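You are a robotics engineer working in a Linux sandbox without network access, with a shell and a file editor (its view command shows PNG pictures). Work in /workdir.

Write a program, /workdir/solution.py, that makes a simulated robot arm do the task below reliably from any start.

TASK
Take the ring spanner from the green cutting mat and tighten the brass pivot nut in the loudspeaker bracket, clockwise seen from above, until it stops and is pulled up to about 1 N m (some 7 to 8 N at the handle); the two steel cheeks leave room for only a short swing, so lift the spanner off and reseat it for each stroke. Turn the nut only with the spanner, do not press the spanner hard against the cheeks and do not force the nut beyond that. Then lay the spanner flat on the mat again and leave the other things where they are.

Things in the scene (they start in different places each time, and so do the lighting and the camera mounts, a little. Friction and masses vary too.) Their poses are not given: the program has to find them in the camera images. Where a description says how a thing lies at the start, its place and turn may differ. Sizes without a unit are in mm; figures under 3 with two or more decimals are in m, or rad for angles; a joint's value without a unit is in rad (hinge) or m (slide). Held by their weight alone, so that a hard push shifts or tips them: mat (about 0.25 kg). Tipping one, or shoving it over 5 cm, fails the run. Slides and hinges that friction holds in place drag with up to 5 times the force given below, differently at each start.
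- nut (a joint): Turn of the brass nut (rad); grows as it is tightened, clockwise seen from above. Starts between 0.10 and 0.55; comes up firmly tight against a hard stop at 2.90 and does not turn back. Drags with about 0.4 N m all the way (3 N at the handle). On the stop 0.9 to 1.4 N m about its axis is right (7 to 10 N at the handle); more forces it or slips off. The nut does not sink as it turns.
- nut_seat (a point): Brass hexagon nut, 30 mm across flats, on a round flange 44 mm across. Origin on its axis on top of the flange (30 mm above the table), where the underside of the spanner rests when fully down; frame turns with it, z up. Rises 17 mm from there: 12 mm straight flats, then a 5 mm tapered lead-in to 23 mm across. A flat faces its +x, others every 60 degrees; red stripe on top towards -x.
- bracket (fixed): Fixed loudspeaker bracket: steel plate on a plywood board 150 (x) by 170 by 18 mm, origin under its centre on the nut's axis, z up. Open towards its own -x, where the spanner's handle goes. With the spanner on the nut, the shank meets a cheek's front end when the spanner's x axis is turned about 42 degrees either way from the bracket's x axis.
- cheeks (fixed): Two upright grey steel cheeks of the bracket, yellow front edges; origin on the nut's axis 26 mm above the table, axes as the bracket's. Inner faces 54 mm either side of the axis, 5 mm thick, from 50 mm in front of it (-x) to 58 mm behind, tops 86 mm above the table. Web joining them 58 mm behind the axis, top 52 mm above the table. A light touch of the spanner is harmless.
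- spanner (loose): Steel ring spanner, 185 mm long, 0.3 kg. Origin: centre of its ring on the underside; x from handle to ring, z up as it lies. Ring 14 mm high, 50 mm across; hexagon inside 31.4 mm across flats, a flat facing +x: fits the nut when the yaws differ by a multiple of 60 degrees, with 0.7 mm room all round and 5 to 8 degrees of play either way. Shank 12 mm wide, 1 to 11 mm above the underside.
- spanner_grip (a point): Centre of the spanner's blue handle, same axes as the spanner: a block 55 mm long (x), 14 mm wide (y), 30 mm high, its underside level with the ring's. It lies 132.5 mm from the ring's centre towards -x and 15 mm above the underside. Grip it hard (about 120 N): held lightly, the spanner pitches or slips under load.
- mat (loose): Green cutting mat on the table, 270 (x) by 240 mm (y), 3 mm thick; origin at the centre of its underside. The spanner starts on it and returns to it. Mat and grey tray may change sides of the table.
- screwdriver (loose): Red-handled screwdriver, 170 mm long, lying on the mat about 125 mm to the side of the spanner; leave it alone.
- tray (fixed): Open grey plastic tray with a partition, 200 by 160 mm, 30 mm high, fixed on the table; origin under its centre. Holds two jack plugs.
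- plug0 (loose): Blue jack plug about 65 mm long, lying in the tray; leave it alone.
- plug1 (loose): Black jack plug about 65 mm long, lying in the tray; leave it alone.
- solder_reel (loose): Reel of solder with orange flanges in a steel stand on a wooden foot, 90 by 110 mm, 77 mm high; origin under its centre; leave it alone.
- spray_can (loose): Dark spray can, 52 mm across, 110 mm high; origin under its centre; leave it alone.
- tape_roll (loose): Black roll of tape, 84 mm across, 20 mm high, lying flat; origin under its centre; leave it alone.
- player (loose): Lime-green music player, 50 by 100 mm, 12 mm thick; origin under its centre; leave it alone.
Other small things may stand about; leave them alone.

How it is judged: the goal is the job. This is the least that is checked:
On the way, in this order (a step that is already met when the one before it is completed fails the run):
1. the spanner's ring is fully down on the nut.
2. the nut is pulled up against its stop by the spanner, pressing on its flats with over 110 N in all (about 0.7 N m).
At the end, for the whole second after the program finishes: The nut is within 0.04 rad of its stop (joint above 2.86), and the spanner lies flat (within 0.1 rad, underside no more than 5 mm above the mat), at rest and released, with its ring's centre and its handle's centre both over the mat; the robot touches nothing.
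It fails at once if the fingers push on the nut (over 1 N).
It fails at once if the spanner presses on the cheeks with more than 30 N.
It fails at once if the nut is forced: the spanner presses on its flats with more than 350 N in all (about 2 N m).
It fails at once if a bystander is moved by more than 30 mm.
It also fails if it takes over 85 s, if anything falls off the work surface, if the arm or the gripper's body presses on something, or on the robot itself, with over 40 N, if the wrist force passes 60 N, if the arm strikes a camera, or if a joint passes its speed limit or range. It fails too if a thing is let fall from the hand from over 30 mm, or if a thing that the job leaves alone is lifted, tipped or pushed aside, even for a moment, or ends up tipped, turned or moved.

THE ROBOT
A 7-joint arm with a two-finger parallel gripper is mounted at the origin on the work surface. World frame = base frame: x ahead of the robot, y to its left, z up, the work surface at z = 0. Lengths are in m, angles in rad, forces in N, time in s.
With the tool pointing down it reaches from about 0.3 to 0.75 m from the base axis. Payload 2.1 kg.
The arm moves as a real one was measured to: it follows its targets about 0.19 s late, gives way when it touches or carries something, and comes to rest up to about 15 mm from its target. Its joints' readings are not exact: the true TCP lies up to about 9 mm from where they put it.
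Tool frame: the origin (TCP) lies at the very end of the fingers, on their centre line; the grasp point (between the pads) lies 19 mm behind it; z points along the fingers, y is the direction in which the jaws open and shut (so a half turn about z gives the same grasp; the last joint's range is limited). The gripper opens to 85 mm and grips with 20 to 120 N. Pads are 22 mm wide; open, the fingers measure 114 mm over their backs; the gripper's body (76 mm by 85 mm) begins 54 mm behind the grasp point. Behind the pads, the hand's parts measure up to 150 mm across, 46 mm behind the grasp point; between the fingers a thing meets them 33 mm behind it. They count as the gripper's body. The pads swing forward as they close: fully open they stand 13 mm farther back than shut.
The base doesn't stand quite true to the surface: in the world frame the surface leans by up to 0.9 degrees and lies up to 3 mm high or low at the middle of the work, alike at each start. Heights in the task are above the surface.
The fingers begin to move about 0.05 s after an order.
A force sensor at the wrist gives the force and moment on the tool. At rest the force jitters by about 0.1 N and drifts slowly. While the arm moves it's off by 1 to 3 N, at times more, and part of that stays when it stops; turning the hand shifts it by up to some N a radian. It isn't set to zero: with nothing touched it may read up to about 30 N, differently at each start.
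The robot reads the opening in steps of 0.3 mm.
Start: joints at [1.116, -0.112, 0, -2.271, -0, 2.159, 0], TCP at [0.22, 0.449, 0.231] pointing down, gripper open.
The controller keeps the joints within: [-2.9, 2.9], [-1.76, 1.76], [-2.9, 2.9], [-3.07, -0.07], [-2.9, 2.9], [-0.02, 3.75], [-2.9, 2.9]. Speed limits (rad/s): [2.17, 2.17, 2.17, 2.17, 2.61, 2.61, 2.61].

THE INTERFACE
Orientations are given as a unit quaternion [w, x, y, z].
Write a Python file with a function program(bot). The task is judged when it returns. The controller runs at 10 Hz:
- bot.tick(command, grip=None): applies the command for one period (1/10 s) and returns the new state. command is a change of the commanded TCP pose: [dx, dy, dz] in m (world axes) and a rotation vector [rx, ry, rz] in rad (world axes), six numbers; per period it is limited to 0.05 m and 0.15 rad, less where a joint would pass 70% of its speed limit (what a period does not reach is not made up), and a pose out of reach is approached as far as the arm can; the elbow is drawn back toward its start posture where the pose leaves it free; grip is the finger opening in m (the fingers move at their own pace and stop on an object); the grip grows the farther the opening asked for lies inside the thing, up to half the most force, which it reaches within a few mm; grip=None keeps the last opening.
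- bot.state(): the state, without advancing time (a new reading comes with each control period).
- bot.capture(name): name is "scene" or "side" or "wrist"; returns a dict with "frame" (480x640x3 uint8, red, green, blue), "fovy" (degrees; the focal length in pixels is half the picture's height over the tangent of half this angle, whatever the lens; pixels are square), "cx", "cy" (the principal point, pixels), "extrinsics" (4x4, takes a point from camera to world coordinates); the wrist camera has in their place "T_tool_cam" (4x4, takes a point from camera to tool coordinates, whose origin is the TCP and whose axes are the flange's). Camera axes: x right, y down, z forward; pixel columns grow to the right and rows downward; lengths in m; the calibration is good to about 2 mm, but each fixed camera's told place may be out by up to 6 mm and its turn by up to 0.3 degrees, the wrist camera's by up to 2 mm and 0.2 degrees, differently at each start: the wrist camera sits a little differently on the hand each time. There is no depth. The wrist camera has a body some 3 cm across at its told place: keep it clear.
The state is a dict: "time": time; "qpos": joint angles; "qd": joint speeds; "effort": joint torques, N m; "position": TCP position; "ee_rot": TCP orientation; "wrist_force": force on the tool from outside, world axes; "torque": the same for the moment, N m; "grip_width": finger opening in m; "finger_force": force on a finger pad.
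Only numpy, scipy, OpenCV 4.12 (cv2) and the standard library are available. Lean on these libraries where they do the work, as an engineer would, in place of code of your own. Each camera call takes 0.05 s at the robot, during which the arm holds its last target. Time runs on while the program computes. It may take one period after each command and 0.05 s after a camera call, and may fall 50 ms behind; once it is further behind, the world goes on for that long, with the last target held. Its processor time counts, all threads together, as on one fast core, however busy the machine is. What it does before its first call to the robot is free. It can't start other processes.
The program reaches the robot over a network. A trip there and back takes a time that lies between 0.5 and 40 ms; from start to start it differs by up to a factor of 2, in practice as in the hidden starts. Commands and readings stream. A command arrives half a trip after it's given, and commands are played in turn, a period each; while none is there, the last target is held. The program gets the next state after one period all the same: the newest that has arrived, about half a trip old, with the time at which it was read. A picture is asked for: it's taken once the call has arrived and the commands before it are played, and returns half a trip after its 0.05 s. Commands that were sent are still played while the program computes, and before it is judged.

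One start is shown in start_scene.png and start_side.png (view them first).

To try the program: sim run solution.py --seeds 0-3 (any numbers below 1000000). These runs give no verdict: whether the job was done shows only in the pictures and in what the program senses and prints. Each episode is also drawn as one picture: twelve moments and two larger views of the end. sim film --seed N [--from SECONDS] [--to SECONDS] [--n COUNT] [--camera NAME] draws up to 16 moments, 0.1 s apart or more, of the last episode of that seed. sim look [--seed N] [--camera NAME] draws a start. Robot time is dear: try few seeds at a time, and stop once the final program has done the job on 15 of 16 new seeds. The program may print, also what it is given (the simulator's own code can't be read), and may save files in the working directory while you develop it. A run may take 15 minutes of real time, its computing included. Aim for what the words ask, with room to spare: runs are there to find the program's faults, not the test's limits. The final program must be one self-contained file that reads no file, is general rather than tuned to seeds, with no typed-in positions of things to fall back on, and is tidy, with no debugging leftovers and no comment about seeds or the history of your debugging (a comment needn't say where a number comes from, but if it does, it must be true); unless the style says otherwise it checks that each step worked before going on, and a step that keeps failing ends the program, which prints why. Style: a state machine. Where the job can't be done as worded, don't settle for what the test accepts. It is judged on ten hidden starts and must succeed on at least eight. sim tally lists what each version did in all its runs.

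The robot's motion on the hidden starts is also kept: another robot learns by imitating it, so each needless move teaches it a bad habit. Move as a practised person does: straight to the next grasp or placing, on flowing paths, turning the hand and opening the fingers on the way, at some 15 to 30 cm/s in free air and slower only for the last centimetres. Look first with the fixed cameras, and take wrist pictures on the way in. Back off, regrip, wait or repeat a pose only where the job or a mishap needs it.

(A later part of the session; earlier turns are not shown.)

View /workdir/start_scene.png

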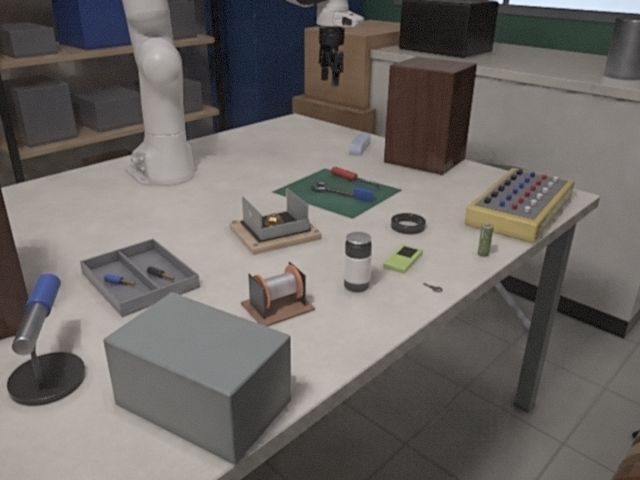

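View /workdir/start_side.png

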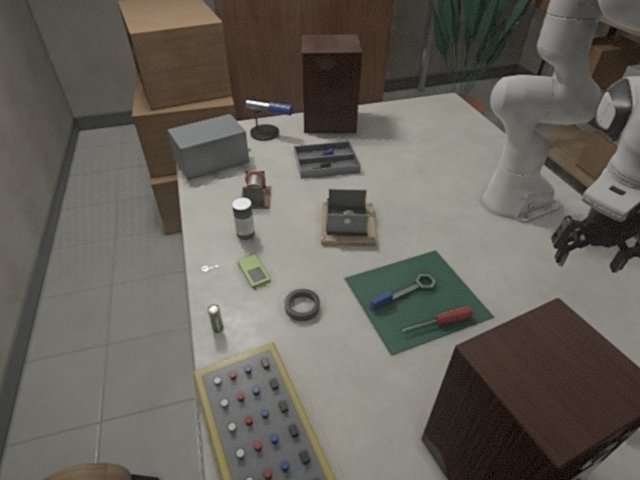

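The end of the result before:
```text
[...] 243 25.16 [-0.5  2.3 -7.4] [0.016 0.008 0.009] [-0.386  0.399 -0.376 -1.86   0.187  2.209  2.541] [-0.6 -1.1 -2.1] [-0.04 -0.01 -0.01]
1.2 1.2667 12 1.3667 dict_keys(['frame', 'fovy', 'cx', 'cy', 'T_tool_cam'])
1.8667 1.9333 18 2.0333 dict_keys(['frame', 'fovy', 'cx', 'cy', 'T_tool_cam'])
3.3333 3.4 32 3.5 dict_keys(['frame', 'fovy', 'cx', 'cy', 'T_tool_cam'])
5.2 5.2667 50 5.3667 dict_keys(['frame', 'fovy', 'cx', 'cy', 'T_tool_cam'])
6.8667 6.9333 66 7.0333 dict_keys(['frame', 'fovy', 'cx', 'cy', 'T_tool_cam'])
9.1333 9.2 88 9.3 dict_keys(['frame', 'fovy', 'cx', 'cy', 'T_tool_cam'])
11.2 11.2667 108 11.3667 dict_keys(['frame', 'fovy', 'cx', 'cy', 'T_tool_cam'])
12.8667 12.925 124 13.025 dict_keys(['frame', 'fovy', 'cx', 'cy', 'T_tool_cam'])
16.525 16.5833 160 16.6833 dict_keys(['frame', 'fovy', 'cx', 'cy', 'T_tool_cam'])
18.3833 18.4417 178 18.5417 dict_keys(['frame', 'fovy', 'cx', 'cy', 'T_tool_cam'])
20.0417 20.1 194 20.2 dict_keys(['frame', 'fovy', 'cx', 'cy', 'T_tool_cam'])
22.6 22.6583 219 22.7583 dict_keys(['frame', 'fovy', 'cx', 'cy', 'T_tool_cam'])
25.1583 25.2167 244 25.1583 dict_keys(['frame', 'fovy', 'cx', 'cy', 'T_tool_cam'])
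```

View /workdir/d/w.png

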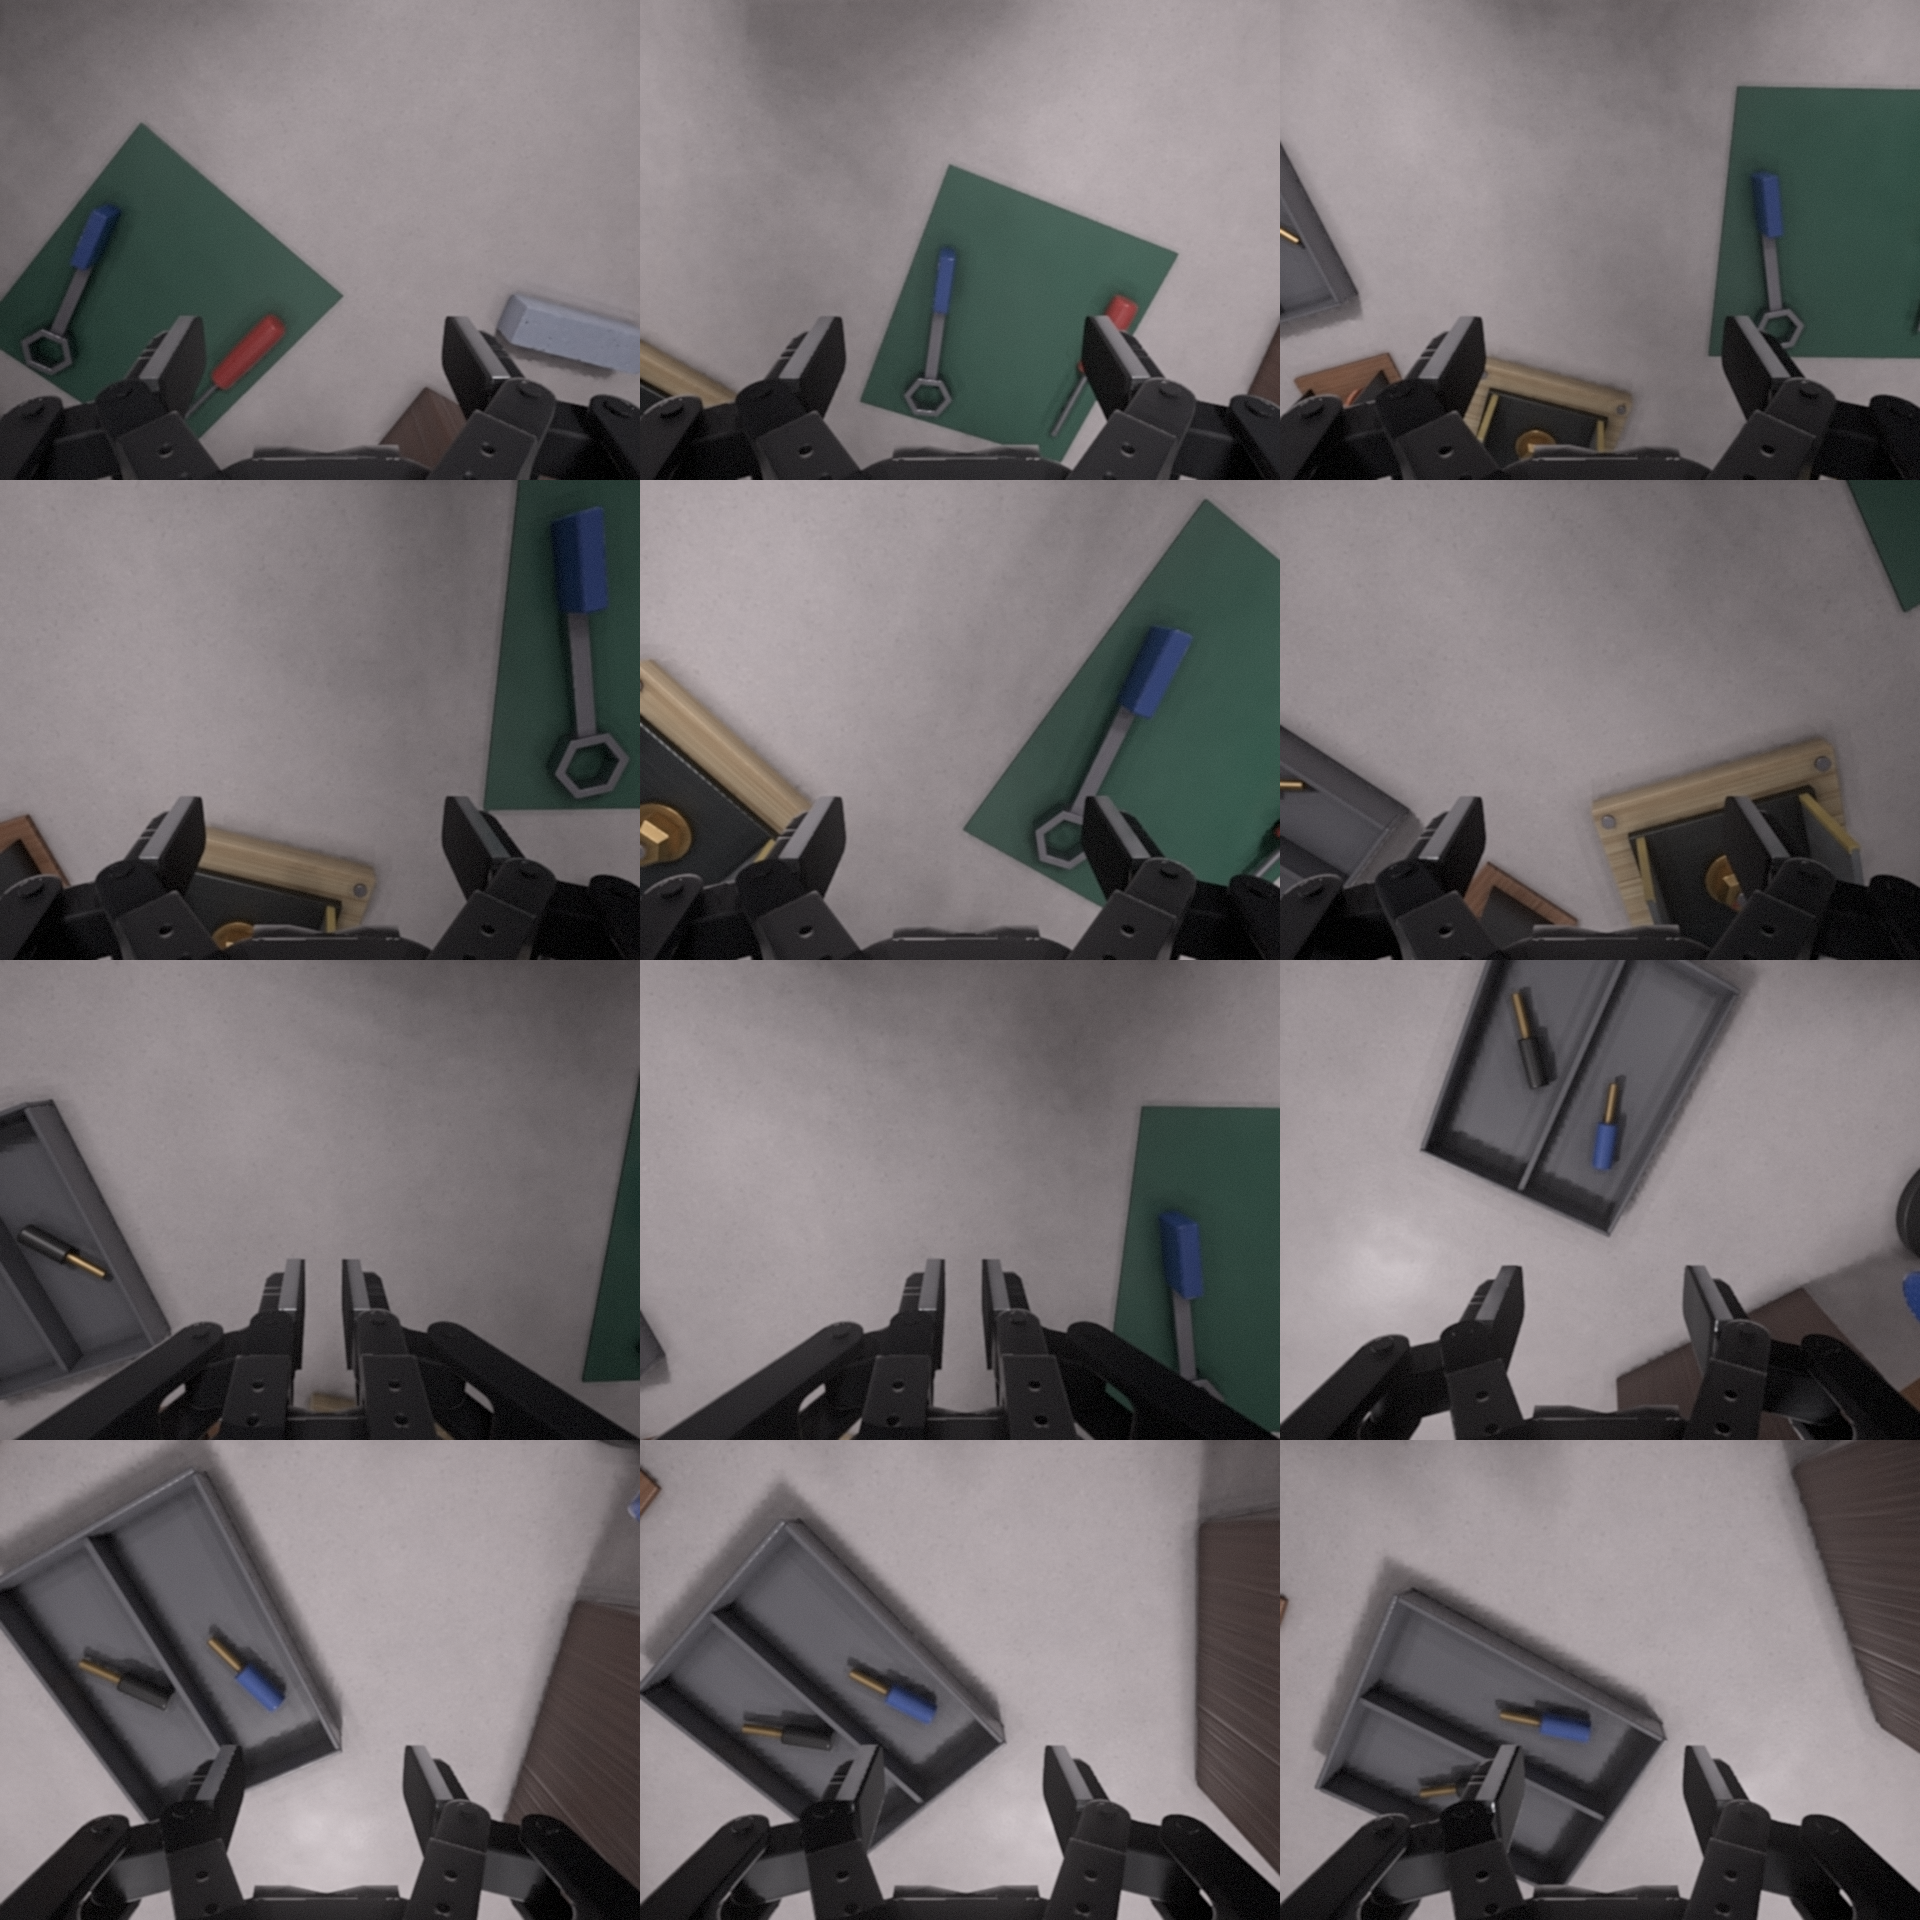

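```bash
cd /workdir; cat > kin.py <<'E'
import numpy as np
from scipy.spatial.transform import Rotation as Ro
A=[0,0,0,0.0825,-0.0825,0,0.088];D=[0.333,0,0.316,0,0.384,0,0];AL=np.array([0,-1,1,1,-1,1,1])*np.pi/2
def frames(q):
    T=np.eye(4);out=[]
    for a,d,al,t in zip(A,D,AL,q):
        ca,sa,c,s=np.cos(al),np.sin(al),np.cos(t),np.sin(t)
        T=T@np.array([[c,-s,0,a],[s*ca,c*ca,-sa,-sa*d],[s*sa,c*sa,ca,ca*d],[0,0,0,1]]);out.append(T)
    return out
def jac(q,p):
    F=frames(q);return np.array([np.r_[np.cross(T[:3,2],p-T[:3,3]),T[:3,2]] for T in F]).T
def RR(q): return Ro.from_quat(q,scalar_first=True).as_matrix()
E
cat > v4.py <<'E'
from kin import *
import pickle
np.set_printoptions(precision=3,suppress=True,linewidth=200)
log,pics=pickle.load(open('d/ex1.pkl','rb'))
for s in log[::60]:
    T=frames(s['qpos'])[-1];print((T[:3,:3].T@(s['position']-T[:3,3]))*1e3,Ro.from_matrix(T[:3,:3].T@RR(s['ee_rot'])).as_rotvec())
E=[]
for i,s in enumerate(log):
    R=RR(s['ee_rot'])
    e=np.r_[s['cp']-s['position'],Ro.from_matrix((Ro.from_euler('z',s['cyaw']).as_matrix()@np.diag([1,-1,-1]))@R.T).as_rotvec()]
    J=jac(s['qpos'],s['position']);dq=np.linalg.pinv(J)@e
    if i%2==0 and 24<i<130: print(i,dq,s['qd'],s['effort'])
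E
python3 v4.py
```

```text
[  0.   -0.  280.4] [ 0. -0. -0.]
[  0.   -0.  280.4] [0. 0. 0.]
[ -0.   -0.  280.4] [ 0.  0. -0.]
[ -0.    0.  280.4] [-0. -0.  0.]
[ -0.    0.  280.4] [-0. -0.  0.]
26 [-0.002  0.019  0.003  0.031  0.001 -0.026  0.022] [-0.1    0.085  0.01   0.068 -0.001  0.001 -0.001] [  0.109 -19.295   3.711  23.859   0.941   1.913   0.353]
28 [ 0.002  0.011  0.005  0.024  0.006 -0.026  0.018] [-0.095  0.024  0.104  0.011  0.    -0.     0.   ] [ -0.445 -19.642   2.983  24.026   1.343   1.939   0.395]
30 [ 0.002  0.01   0.001  0.023  0.012 -0.025  0.013] [-0.1    0.005  0.104 -0.     0.013  0.001 -0.   ] [ -0.67  -19.705   2.466  24.05    1.517   1.953   0.361]
32 [ 0.003  0.019 -0.002  0.025  0.016 -0.019  0.005] [-0.066  0.006  0.059 -0.     0.015  0.001  0.   ] [ -0.537 -19.704   2.309  24.007   1.514   1.971   0.188]
34 [ 0.006  0.072 -0.011  0.04   0.025  0.025 -0.011] [-0.068  0.104  0.058  0.038  0.049  0.001 -0.001] [ -0.577 -18.794   2.188  23.755   1.549   2.875  -0.045]
36 [ 0.009  0.127 -0.018  0.058  0.036  0.065 -0.035] [-0.063  0.344  0.036  0.095  0.086  0.246 -0.025] [ -0.574 -19.572   1.857  23.412   1.533   3.066  -0.444]
38 [ 0.006  0.151 -0.016  0.079  0.047  0.067 -0.049] [-0.073  0.53   0.035  0.194  0.137  0.315 -0.113] [ -0.64  -23.154   1.426  23.3     1.527   2.998  -0.409]
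40 [-0.001  0.14  -0.007  0.086  0.051  0.05  -0.051] [-0.085  0.566  0.056  0.271  0.14   0.262 -0.12 ] [ -0.58  -27.484   0.898  22.905   1.493   3.03   -0.355]
42 [-0.006  0.096  0.001  0.072  0.044  0.026 -0.044] [-0.092  0.463  0.074  0.268  0.098  0.161 -0.081] [ -0.525 -31.402   0.311  22.502   1.408   3.     -0.397]
44 [-0.007  0.032  0.004  0.036  0.03   0.005 -0.032] [-0.079  0.235  0.072  0.16   0.026  0.045 -0.024] [ -0.468 -34.266   0.055  22.346   1.406   3.007  -0.414]
46 [-0.006  0.008  0.004  0.018  0.026  0.003 -0.029] [-0.06   0.024  0.063  0.039 -0.001  0.001 -0.001] [ -0.528 -33.986  -0.027  22.144   1.366   2.918  -0.369]
48 [-0.006  0.007  0.004  0.014  0.023  0.003 -0.027] [-0.058 -0.     0.056  0.009  0.    -0.001 -0.001] [ -0.54  -33.631   0.048  21.96    1.204   2.83   -0.354]
50 [-0.005  0.007  0.006  0.014  0.02   0.003 -0.038] [-0.035 -0.     0.034 -0.    -0.    -0.001 -0.006] [ -0.368 -33.761   0.243  22.114   1.064   2.843  -0.392]
52 [-0.001  0.009  0.018  0.016  0.014  0.002 -0.103] [-0.037 -0.001  0.095  0.005 -0.    -0.001 -0.275] [  0.262 -33.712   0.951  22.146   0.833   2.837  -0.494]
54 [ 0.001  0.013  0.026  0.021  0.007  0.001 -0.151] [-0.011  0.     0.154  0.014  0.002  0.001 -0.56 ] [  0.075 -33.503   0.906  22.155   0.533   2.804  -0.53 ]
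56 [ 0.001  0.018  0.025  0.026  0.    -0.002 -0.159] [ 0.001  0.016  0.168  0.028  0.002 -0.    -0.678] [ -0.386 -33.395   0.427  22.087   0.228   2.668  -0.413]
58 [-0.001  0.019  0.017  0.027 -0.005 -0.005 -0.12 ] [ 0.001  0.029  0.131  0.036 -0.001 -0.001 -0.576] [ -0.649 -33.722   0.245  22.083   0.04    2.598  -0.326]
60 [-0.003  0.014  0.003  0.022 -0.007 -0.005 -0.048] [ 0.     0.021  0.048  0.024  0.001  0.    -0.254] [ -1.004 -33.995   0.008  22.062  -0.019   2.57   -0.306]
62 [-0.003  0.012 -0.     0.019 -0.006 -0.005 -0.023] [-0.007  0.006 -0.     0.006  0.     0.001 -0.056] [ -0.673 -34.049   0.583  22.096  -0.082   2.566  -0.358]
64 [-0.001  0.012 -0.     0.019 -0.007 -0.005 -0.017] [-0.007  0.001  0.003  0.001 -0.     0.002 -0.013] [ -0.403 -34.006   0.787  22.126  -0.107   2.556  -0.414]
66 [-0.002  0.012 -0.002  0.019 -0.006 -0.005 -0.005] [-0.002  0.001  0.003  0.001  0.001  0.     0.001] [ -0.606 -33.995   0.612  22.146  -0.105   2.556  -0.337]
68 [-0.005  0.01  -0.016  0.017 -0.003 -0.005  0.067] [-0.056  0.001 -0.002  0.    -0.    -0.001  0.107] [ -1.355 -34.03   -0.916  22.075   0.391   2.571   0.546]
70 [-0.007  0.01  -0.029  0.016  0.002 -0.004  0.132] [-0.066 -0.001 -0.086 -0.001 -0.001 -0.     0.486] [ -1.313 -34.049  -1.421  22.037   0.607   2.559   0.544]
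72 [-0.009  0.013 -0.035  0.02   0.009 -0.006  0.17 ] [-0.074  0.003 -0.144  0.001  0.001  0.001  0.714] [ -1.021 -33.989  -1.222  22.199   0.911   2.521   0.491]
74 [-0.009  0.018 -0.036  0.027  0.018 -0.009  0.184] [-0.083  0.019 -0.157  0.023  0.     0.001  0.834] [ -0.8   -34.013  -1.138  22.232   1.252   2.476   0.472]
76 [-0.009  0.022 -0.032  0.033  0.026 -0.013  0.176] [-0.091  0.037 -0.142  0.043  0.022  0.001  0.833] [ -0.618 -34.135  -1.129  22.175   1.503   2.391   0.397]
78 [-0.007  0.024 -0.026  0.036  0.026 -0.017  0.147] [-0.09   0.047 -0.109  0.057  0.035 -0.001  0.727] [ -0.34  -34.383  -1.033  22.239   1.426   2.269   0.42 ]
80 [-0.004  0.021 -0.015  0.034  0.024 -0.02   0.097] [-0.084  0.044 -0.052  0.053  0.022 -0.001  0.523] [ -0.022 -34.734  -0.843  22.267   1.404   2.139   0.38 ]
82 [-0.001  0.015 -0.002  0.027  0.019 -0.02   0.035] [-0.05   0.025 -0.     0.03   0.    -0.002  0.217] [  0.066 -35.042  -0.469  22.264   1.369   2.124   0.328]
84 [-0.001  0.012  0.002  0.024  0.018 -0.02   0.013] [-0.008  0.004  0.006  0.008 -0.     0.001  0.049] [ -0.491 -35.122  -0.008  22.338   1.299   2.102   0.399]
86 [-0.001  0.011  0.002  0.024  0.016 -0.02   0.009] [-0.042  0.     0.048  0.002 -0.001  0.     0.016] [ -0.686 -35.078  -0.226  22.328   1.128   2.111   0.398]
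88 [-0.002  0.005  0.001  0.015  0.012 -0.018  0.   ] [-0.032  0.001  0.033  0.001  0.002 -0.002  0.001] [ -0.59  -35.19   -0.107  22.25    0.956   2.117   0.379]
90 [-0.01  -0.041  0.002 -0.04   0.002 -0.008 -0.064] [-0.057 -0.     0.049 -0.002  0.001  0.002 -0.054] [ -0.915 -36.495  -0.231  20.474   0.326   1.95   -0.536]
92 [-0.017 -0.106  0.001 -0.113 -0.013  0.009 -0.121] [-0.097 -0.157  0.036 -0.217 -0.001 -0.001 -0.442] [ -1.157 -38.348  -0.449  20.256  -0.152   2.213  -0.477]
94 [-0.016 -0.141 -0.003 -0.149 -0.026  0.02  -0.146] [-0.12  -0.381  0.011 -0.414 -0.043 -0.001 -0.639] [ -0.76  -36.037   0.055  20.236  -0.414   2.377  -0.463]
96 [-0.013 -0.146 -0.008 -0.15  -0.03   0.02  -0.148] [-0.119 -0.479 -0.001 -0.486 -0.07  -0.    -0.695] [ -0.582 -32.143   0.224  20.186  -0.359   2.415  -0.392]
98 [-0.009 -0.131 -0.013 -0.126 -0.031  0.012 -0.13 ] [-0.114 -0.469 -0.001 -0.456 -0.073 -0.001 -0.638] [ -0.445 -28.378  -0.16   20.347  -0.372   2.279  -0.375]
100 [-0.006 -0.096 -0.012 -0.084 -0.026  0.001 -0.09 ] [-0.08  -0.372 -0.01  -0.347 -0.06   0.    -0.469] [ -0.413 -25.061  -0.29   20.611  -0.313   2.141  -0.379]
102 [-0.004 -0.046 -0.005 -0.035 -0.018 -0.003 -0.035] [-0.041 -0.2    0.    -0.174 -0.015 -0.001 -0.199] [ -0.343 -22.785   0.162  20.768  -0.292   2.224  -0.322]
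104 [-0.004 -0.025 -0.002 -0.016 -0.016 -0.004 -0.016] [-0.007 -0.036 -0.001 -0.033 -0.002  0.001 -0.039] [ -0.624 -22.529   0.735  20.537  -0.259   2.291  -0.394]
106 [-0.003 -0.024 -0.001 -0.014 -0.016 -0.004 -0.011] [-0.025  0.     0.021 -0.003 -0.001  0.001 -0.013] [ -0.66  -22.733   1.018  20.47   -0.132   2.253  -0.397]
108 [ 0.    -0.025  0.003 -0.018 -0.012 -0.002 -0.005] [-0.025 -0.001  0.026 -0.003  0.     0.001 -0.002] [ -0.521 -22.689   1.071  20.402  -0.019   2.28   -0.38 ]
110 [ 0.018 -0.034  0.027 -0.037 -0.002  0.01   0.038] [ 0.    -0.003  0.119 -0.036  0.001 -0.001 -0.001] [  0.564 -22.901   1.898  20.069   0.576   2.433   0.233]
112 [ 0.035 -0.04   0.047 -0.05   0.018  0.027  0.078] [ 0.056 -0.028  0.263 -0.091 -0.     0.011  0.261] [  1.984 -22.773   1.645  20.09    1.386   3.005   0.428]
114 [ 0.038 -0.033  0.047 -0.045  0.03   0.033  0.079] [ 0.188 -0.015  0.268 -0.099  0.073  0.081  0.369] [  0.997 -22.257   0.443  20.047   1.394   2.932   0.396]
116 [ 0.026 -0.023  0.03  -0.03   0.027  0.028  0.056] [ 0.176  0.001  0.198 -0.067  0.059  0.074  0.314] [  0.13  -21.913  -0.604  20.072   1.416   2.983   0.38 ]
118 [ 0.007 -0.02   0.005 -0.02   0.02   0.019  0.019] [ 0.088 -0.002  0.054 -0.026  0.013  0.031  0.133] [ -0.351 -21.558  -1.169  20.029   1.438   3.004   0.384]
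120 [ 0.004 -0.02   0.    -0.018  0.018  0.017  0.01 ] [ 0.001  0.001  0.001  0.001 -0.002  0.003  0.006] [  0.409 -21.563  -0.821  19.837   1.353   2.984   0.409]
122 [ 0.004 -0.02   0.    -0.018  0.018  0.016  0.009] [ 0.001  0.    -0.002 -0.     0.001  0.     0.004] [  0.601 -21.529  -1.134  19.875   1.291   2.982   0.386]
124 [ 0.002 -0.02  -0.001 -0.017  0.018  0.016  0.013] [-0.001 -0.    -0.001  0.     0.001  0.001  0.007] [  0.699 -21.552  -1.438  19.829   1.227   2.984   0.38 ]
126 [-0.012 -0.023 -0.008 -0.017  0.014  0.012  0.039] [-0.     0.001 -0.055 -0.     0.     0.001  0.115] [ -0.164 -21.777  -1.737  19.971   1.115   2.939   0.431]
128 [-0.031 -0.027 -0.016 -0.014  0.006  0.005  0.071] [-0.057 -0.007 -0.104  0.001  0.001 -0.     0.264] [ -1.502 -22.033  -1.839  20.31    0.875   2.846   0.484]
```

```bash
cd /workdir; cat > sur.py <<'E'
from kin import *
import pickle
Q0=np.array([1.116,-0.112,0,-2.271,0,2.159,0])
KQ=np.array([40,30,50,25,35,25,10.]);DQ=np.array([4,6,5,5,3,2,1.]);KX=np.array([750]*3+[15]*3,float);DX=np.array([37]*3+[2]*3,float)
def fk(q):
    T=frames(q)[-1];return T[:3,3]+T[:3,2]*0.2804,T[:3,:3]
if __name__=='__main__':
  np.set_printoptions(precision=2,suppress=True,linewidth=200)
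  log,pics=pickle.load(open('d/ex1.pkl','rb'))
  # spring+damper torque vs effort
  rows=[]
  for i in range(2,190):
    s=log[i];R=RR(s['ee_rot'])
    e=np.r_[s['cp']-s['position'],Ro.from_matrix((Ro.from_euler('z',s['cyaw']).as_matrix()@np.diag([1,-1,-1]))@R.T).as_rotvec()]
    J=jac(s['qpos'],s['position']);Jf=jac(s['qpos'],s['position']-R[:,2]*0.1734);dq=np.linalg.pinv(J)@e
    if np.abs(J@s['qd']).max()<0.02:
      print(i,KQ*dq+Jf.T@(KX*(Jf@dq)),KQ*dq+J.T@(KX*e),s['effort'],np.round(s['qd'],2))
E
python3 sur.py
```

```text
30 [ 0.19 -0.58  0.24  2.39  0.68 -0.26  0.4 ] [ 0.52 -0.95  0.53  2.15  0.94 -0.23  0.4 ] [ -0.67 -19.71   2.47  24.05   1.52   1.95   0.36] [-0.1   0.01  0.1  -0.    0.01  0.   -0.  ]
32 [ 0.18  0.59 -0.07  1.98  0.8  -0.1   0.26] [ 0.67 -0.01  0.39  1.97  1.07  0.19  0.26] [ -0.54 -19.7    2.31  24.01   1.51   1.97   0.19] [-0.07  0.01  0.06 -0.    0.02  0.    0.  ]
46 [-0.34 -1.29  0.12  2.95  0.99  0.91 -0.43] [ 0.92 -2.36  1.4   4.48  1.26  2.09 -0.43] [ -0.53 -33.99  -0.03  22.14   1.37   2.92  -0.37] [-0.06  0.02  0.06  0.04 -0.    0.   -0.  ]
47 [-0.35 -1.02  0.1   2.49  0.93  0.78 -0.42] [ 0.86 -1.95  1.33  3.81  1.18  1.8  -0.42] [ -0.56 -33.61  -0.03  21.93   1.31   2.82  -0.4 ] [-0.06  0.    0.06  0.02  0.   -0.    0.  ]
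48 [-0.33 -0.8   0.1   2.18  0.88  0.7  -0.41] [ 0.81 -1.64  1.26  3.37  1.11  1.62 -0.41] [ -0.54 -33.63   0.05  21.96   1.2    2.83  -0.35] [-0.06 -0.    0.06  0.01  0.   -0.   -0.  ]
49 [-0.32 -0.75  0.1   2.09  0.83  0.67 -0.4 ] [ 0.77 -1.56  1.2   3.24  1.05  1.57 -0.4 ] [ -0.54 -33.7    0.1   22.01   1.22   2.8   -0.35] [-0.05  0.    0.05  0.    0.   -0.    0.  ]
50 [ 0.68 -0.78  1.16  2.17  0.57  0.69 -0.77] [ 1.67 -1.64  2.19  3.34  0.93  1.6  -0.77] [ -0.37 -33.76   0.24  22.11   1.06   2.84  -0.39] [-0.03 -0.    0.03 -0.   -0.   -0.   -0.01]
63 [-0.32 -0.2  -0.27  2.11 -0.51  0.4  -0.5 ] [-0.67 -0.93 -0.67  2.93 -0.72  1.17 -0.5 ] [ -0.44 -34.03   0.8   22.15  -0.1    2.52  -0.37] [-0.01 -0.    0.    0.   -0.   -0.   -0.03]
64 [-0.15 -0.19 -0.11  2.09 -0.5   0.39 -0.46] [-0.51 -0.92 -0.51  2.91 -0.67  1.16 -0.46] [ -0.4  -34.01   0.79  22.13  -0.11   2.56  -0.41] [-0.01  0.    0.    0.   -0.    0.   -0.01]
65 [-0.1  -0.18 -0.07  2.08 -0.5   0.39 -0.44] [-0.46 -0.91 -0.47  2.89 -0.65  1.15 -0.44] [ -0.41 -33.98   0.78  22.13  -0.09   2.53  -0.43] [-0.01 -0.    0.    0.    0.    0.   -0.  ]
66 [-1.04 -0.18 -1.09  2.05 -0.36  0.39 -0.13] [-1.4  -0.89 -1.53  2.85 -0.67  1.14 -0.13] [ -0.61 -34.     0.61  22.15  -0.11   2.56  -0.34] [-0.  0.  0.  0.  0.  0.  0.]
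67 [-3.36 -0.19 -3.63  1.98  0.04  0.39  0.72] [-3.73 -0.87 -4.16  2.76 -0.66  1.12  0.72] [ -1.08 -33.99  -0.02  22.08   0.13   2.56   0.1 ] [-0.02 -0.    0.    0.    0.   -0.    0.  ]
85 [ 0.13 -0.41  0.31  2.25  0.97 -0.09  0.41] [ 1.   -0.93  1.24  2.46  1.3   0.3   0.41] [ -0.66 -35.07  -0.18  22.3    1.24   2.11   0.37] [-0.03 -0.    0.03  0.   -0.    0.    0.03]
86 [ 0.01 -0.41  0.18  2.24  0.9  -0.09  0.38] [ 0.81 -0.92  1.03  2.44  1.18  0.29  0.38] [ -0.69 -35.08  -0.23  22.33   1.13   2.11   0.4 ] [-0.04  0.    0.05  0.   -0.    0.    0.02]
87 [-0.05 -0.42  0.1   2.23  0.83 -0.09  0.36] [ 0.68 -0.92  0.87  2.43  1.08  0.29  0.36] [ -0.67 -35.13  -0.2   22.3    1.05   2.08   0.42] [-0.05 -0.    0.05  0.   -0.   -0.    0.01]
88 [-0.22 -0.78 -0.06  1.66  0.59 -0.19  0.13] [ 0.4  -0.98  0.59  1.58  0.74 -0.09  0.13] [ -0.59 -35.19  -0.11  22.25   0.96   2.12   0.38] [-0.03  0.    0.03  0.    0.   -0.    0.  ]
89 [-0.8  -1.76 -0.51  0.1   0.15 -0.47 -0.49] [-0.23 -1.16  0.05 -0.75  0.1  -1.14 -0.49] [ -0.67 -35.64  -0.09  21.66   0.73   2.04  -0.02] [-0.04  0.    0.04  0.   -0.    0.   -0.  ]
105 [-0.49 -1.98 -0.33 -0.4  -0.89 -0.21 -0.43] [-0.97 -1.35 -0.72 -0.76 -1.22 -0.72 -0.43] [ -0.73 -22.76   0.96  20.51  -0.17   2.29  -0.39] [-0.01 -0.    0.   -0.01 -0.   -0.   -0.02]
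106 [-0.41 -2.03 -0.24 -0.31 -0.86 -0.18 -0.4 ] [-0.88 -1.43 -0.63 -0.62 -1.16 -0.66 -0.4 ] [ -0.66 -22.73   1.02  20.47  -0.13   2.25  -0.4 ] [-0.03  0.    0.02 -0.   -0.    0.   -0.01]
107 [-0.37 -2.04 -0.21 -0.29 -0.81 -0.18 -0.39] [-0.8  -1.44 -0.57 -0.6  -1.09 -0.65 -0.39] [ -0.68 -22.71   0.93  20.48  -0.1    2.27  -0.38] [-0.03  0.    0.03 -0.    0.   -0.   -0.01]
108 [ 0.82 -1.89  1.01 -0.8  -0.66 -0.24 -0.32] [ 0.45 -1.23  0.61 -1.23 -0.62 -0.82 -0.32] [ -0.52 -22.69   1.07  20.4   -0.02   2.28  -0.38] [-0.02 -0.    0.03 -0.    0.    0.   -0.  ]
119 [ 0.51 -1.65  0.32 -0.36  0.99  0.57  0.42] [ 1.09 -1.54  0.76  0.4   1.36  0.77  0.42] [  0.09 -21.59  -0.86  19.96   1.4    2.93   0.42] [ 0.02 -0.    0.   -0.01 -0.    0.01  0.04]
120 [ 0.47 -1.67  0.25 -0.32  0.97  0.56  0.39] [ 1.05 -1.57  0.71  0.44  1.32  0.76  0.39] [  0.41 -21.56  -0.82  19.84   1.35   2.98   0.41] [ 0.    0.    0.    0.   -0.    0.    0.01]
121 [ 0.48 -1.66  0.26 -0.34  0.97  0.55  0.37] [ 1.06 -1.55  0.71  0.4   1.31  0.73  0.37] [  0.49 -21.54  -0.95  19.89   1.33   2.96   0.38] [-0.  0.  0.  0.  0.  0.  0.]
122 [ 0.49 -1.66  0.26 -0.34  0.96  0.55  0.36] [ 1.06 -1.54  0.72  0.39  1.31  0.72  0.36] [  0.6  -21.53  -1.13  19.87   1.29   2.98   0.39] [ 0.  0. -0. -0.  0.  0.  0.]
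123 [ 0.5  -1.66  0.27 -0.34  0.96  0.55  0.35] [ 1.07 -1.54  0.72  0.39  1.3   0.72  0.35] [  0.71 -21.54  -1.22  19.89   1.21   2.95   0.4 ] [ 0.  0.  0. -0.  0.  0.  0.]
124 [-0.13 -1.72 -0.3  -0.31  1.02  0.54  0.51] [ 0.46 -1.61  0.2   0.41  1.24  0.71  0.51] [  0.7  -21.55  -1.44  19.83   1.23   2.98   0.38] [-0.   -0.   -0.    0.    0.    0.    0.01]
157 [-0.11 -0.81  0.    2.59  0.98 -0.22  0.4 ] [ 0.88 -1.27  1.02  2.62  1.34  0.02  0.4 ] [ -0.98 -34.65  -0.28  23.72   1.28   1.89   0.4 ] [-0.04  0.    0.05  0.01  0.   -0.    0.02]
158 [-0.26 -0.78 -0.15  2.54  0.92 -0.22  0.37] [ 0.67 -1.23  0.79  2.57  1.22  0.01  0.37] [ -1.01 -34.64  -0.38  23.73   1.22   1.95   0.4 ] [-0.05 -0.    0.05  0.   -0.   -0.    0.01]
159 [-0.32 -0.78 -0.22  2.52  0.87 -0.22  0.36] [ 0.55 -1.22  0.67  2.54  1.14  0.01  0.36] [ -0.96 -34.65  -0.3   23.75   1.17   1.85   0.4 ] [-0.05 -0.    0.05  0.   -0.   -0.    0.  ]
176 [-0.45 -0.63 -0.22  2.4   0.83  0.86  0.38] [ 0.42 -1.68  0.62  3.89  1.07  2.05  0.38] [ -0.96 -40.41  -0.95  23.2    0.96   2.83   0.44] [-0.04  0.    0.04  0.01 -0.   -0.    0.01]
177 [-0.35 -0.61 -0.18  2.36  0.73  0.85  0.36] [ 0.38 -1.65  0.54  3.82  0.95  2.02  0.36] [ -0.97 -40.46  -0.93  23.26   0.85   2.88   0.41] [-0.05 -0.    0.05  0.    0.    0.    0.01]
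178 [-0.41 -0.68 -0.4   2.38  0.68  0.86  0.55] [ 0.13 -1.7   0.11  3.84  0.85  2.03  0.55] [ -0.99 -40.48  -0.9   23.26   0.77   2.85   0.42] [-0.03 -0.    0.03  0.   -0.    0.    0.01]
```

```bash
cd /workdir; cat > v5.py <<'E'
import numpy as np,pickle,cv2
log,pics=pickle.load(open('d/ex1.pkl','rb'))
a=pics[3][1]['frame'][0:340,470:640,::-1]; b=pics[4][1]['frame'][130:430,380:580,::-1];c=pics[4][1]['frame'][290:410,0:90,::-1]
o=np.zeros((1200,2000,3),'u1')
o[:1020,:510]=cv2.resize(a,None,fx=3,fy=3,interpolation=cv2.INTER_CUBIC)
o[:1200,510:1310]=cv2.resize(b,None,fx=4,fy=4,interpolation=cv2.INTER_CUBIC)
o[:840,1310:1940]=cv2.resize(c,None,fx=7,fy=7,interpolation=cv2.INTER_CUBIC)
cv2.imwrite('d/z.png',o)
# straightness of mat edges
def edge(im,p0,p1):
    g=(im[...,0].astype('f4'));p0=np.array(p0,float);p1=np.array(p1,float);d=(p1-p0)/np.linalg.norm(p1-p0);n=np.array([-d[1],d[0]])
    t=np.linspace(0.04,0.96,60);o=np.arange(-7,7.01,.25);P=p0+t[:,None,None]*(p1-p0)+o[None,:,None]*n
    v=cv2.remap(cv2.GaussianBlur(g,(0,0),1),P[...,0].astype('f4'),P[...,1].astype('f4'),cv2.INTER_CUBIC)
    G=np.abs(np.gradient(v,axis=1))**4;r=(G*o).sum(1)/G.sum(1);print(np.polyfit(2*t-1,r,2),np.linalg.norm(p1-p0))
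edge(pics[3][1]['frame'],(517,0),(485,328))
edge(pics[4][1]['frame'],(566,19),(324,349))
edge(pics[2][1]['frame'],(458,86),(430,355))
edge(pics[2][1]['frame'],(458,86),(639,89))
edge(pics[6][1]['frame'],(638,125),(584,420))
E
python3 v5.py
```

View /workdir/d/z.png

```text
[0.02925227 1.47150447 1.12038963] 329.5572787847357
[ 0.11947396 -0.16785421  1.94908262] 409.22365523024206
[0.04746788 0.38248815 2.0972741 ] 270.4533231446787
[-0.03888912  0.10947624 -0.15233894] 181.02486017119307
[-3.30558686  2.42051543  2.7237243 ] 299.90165054564136
```

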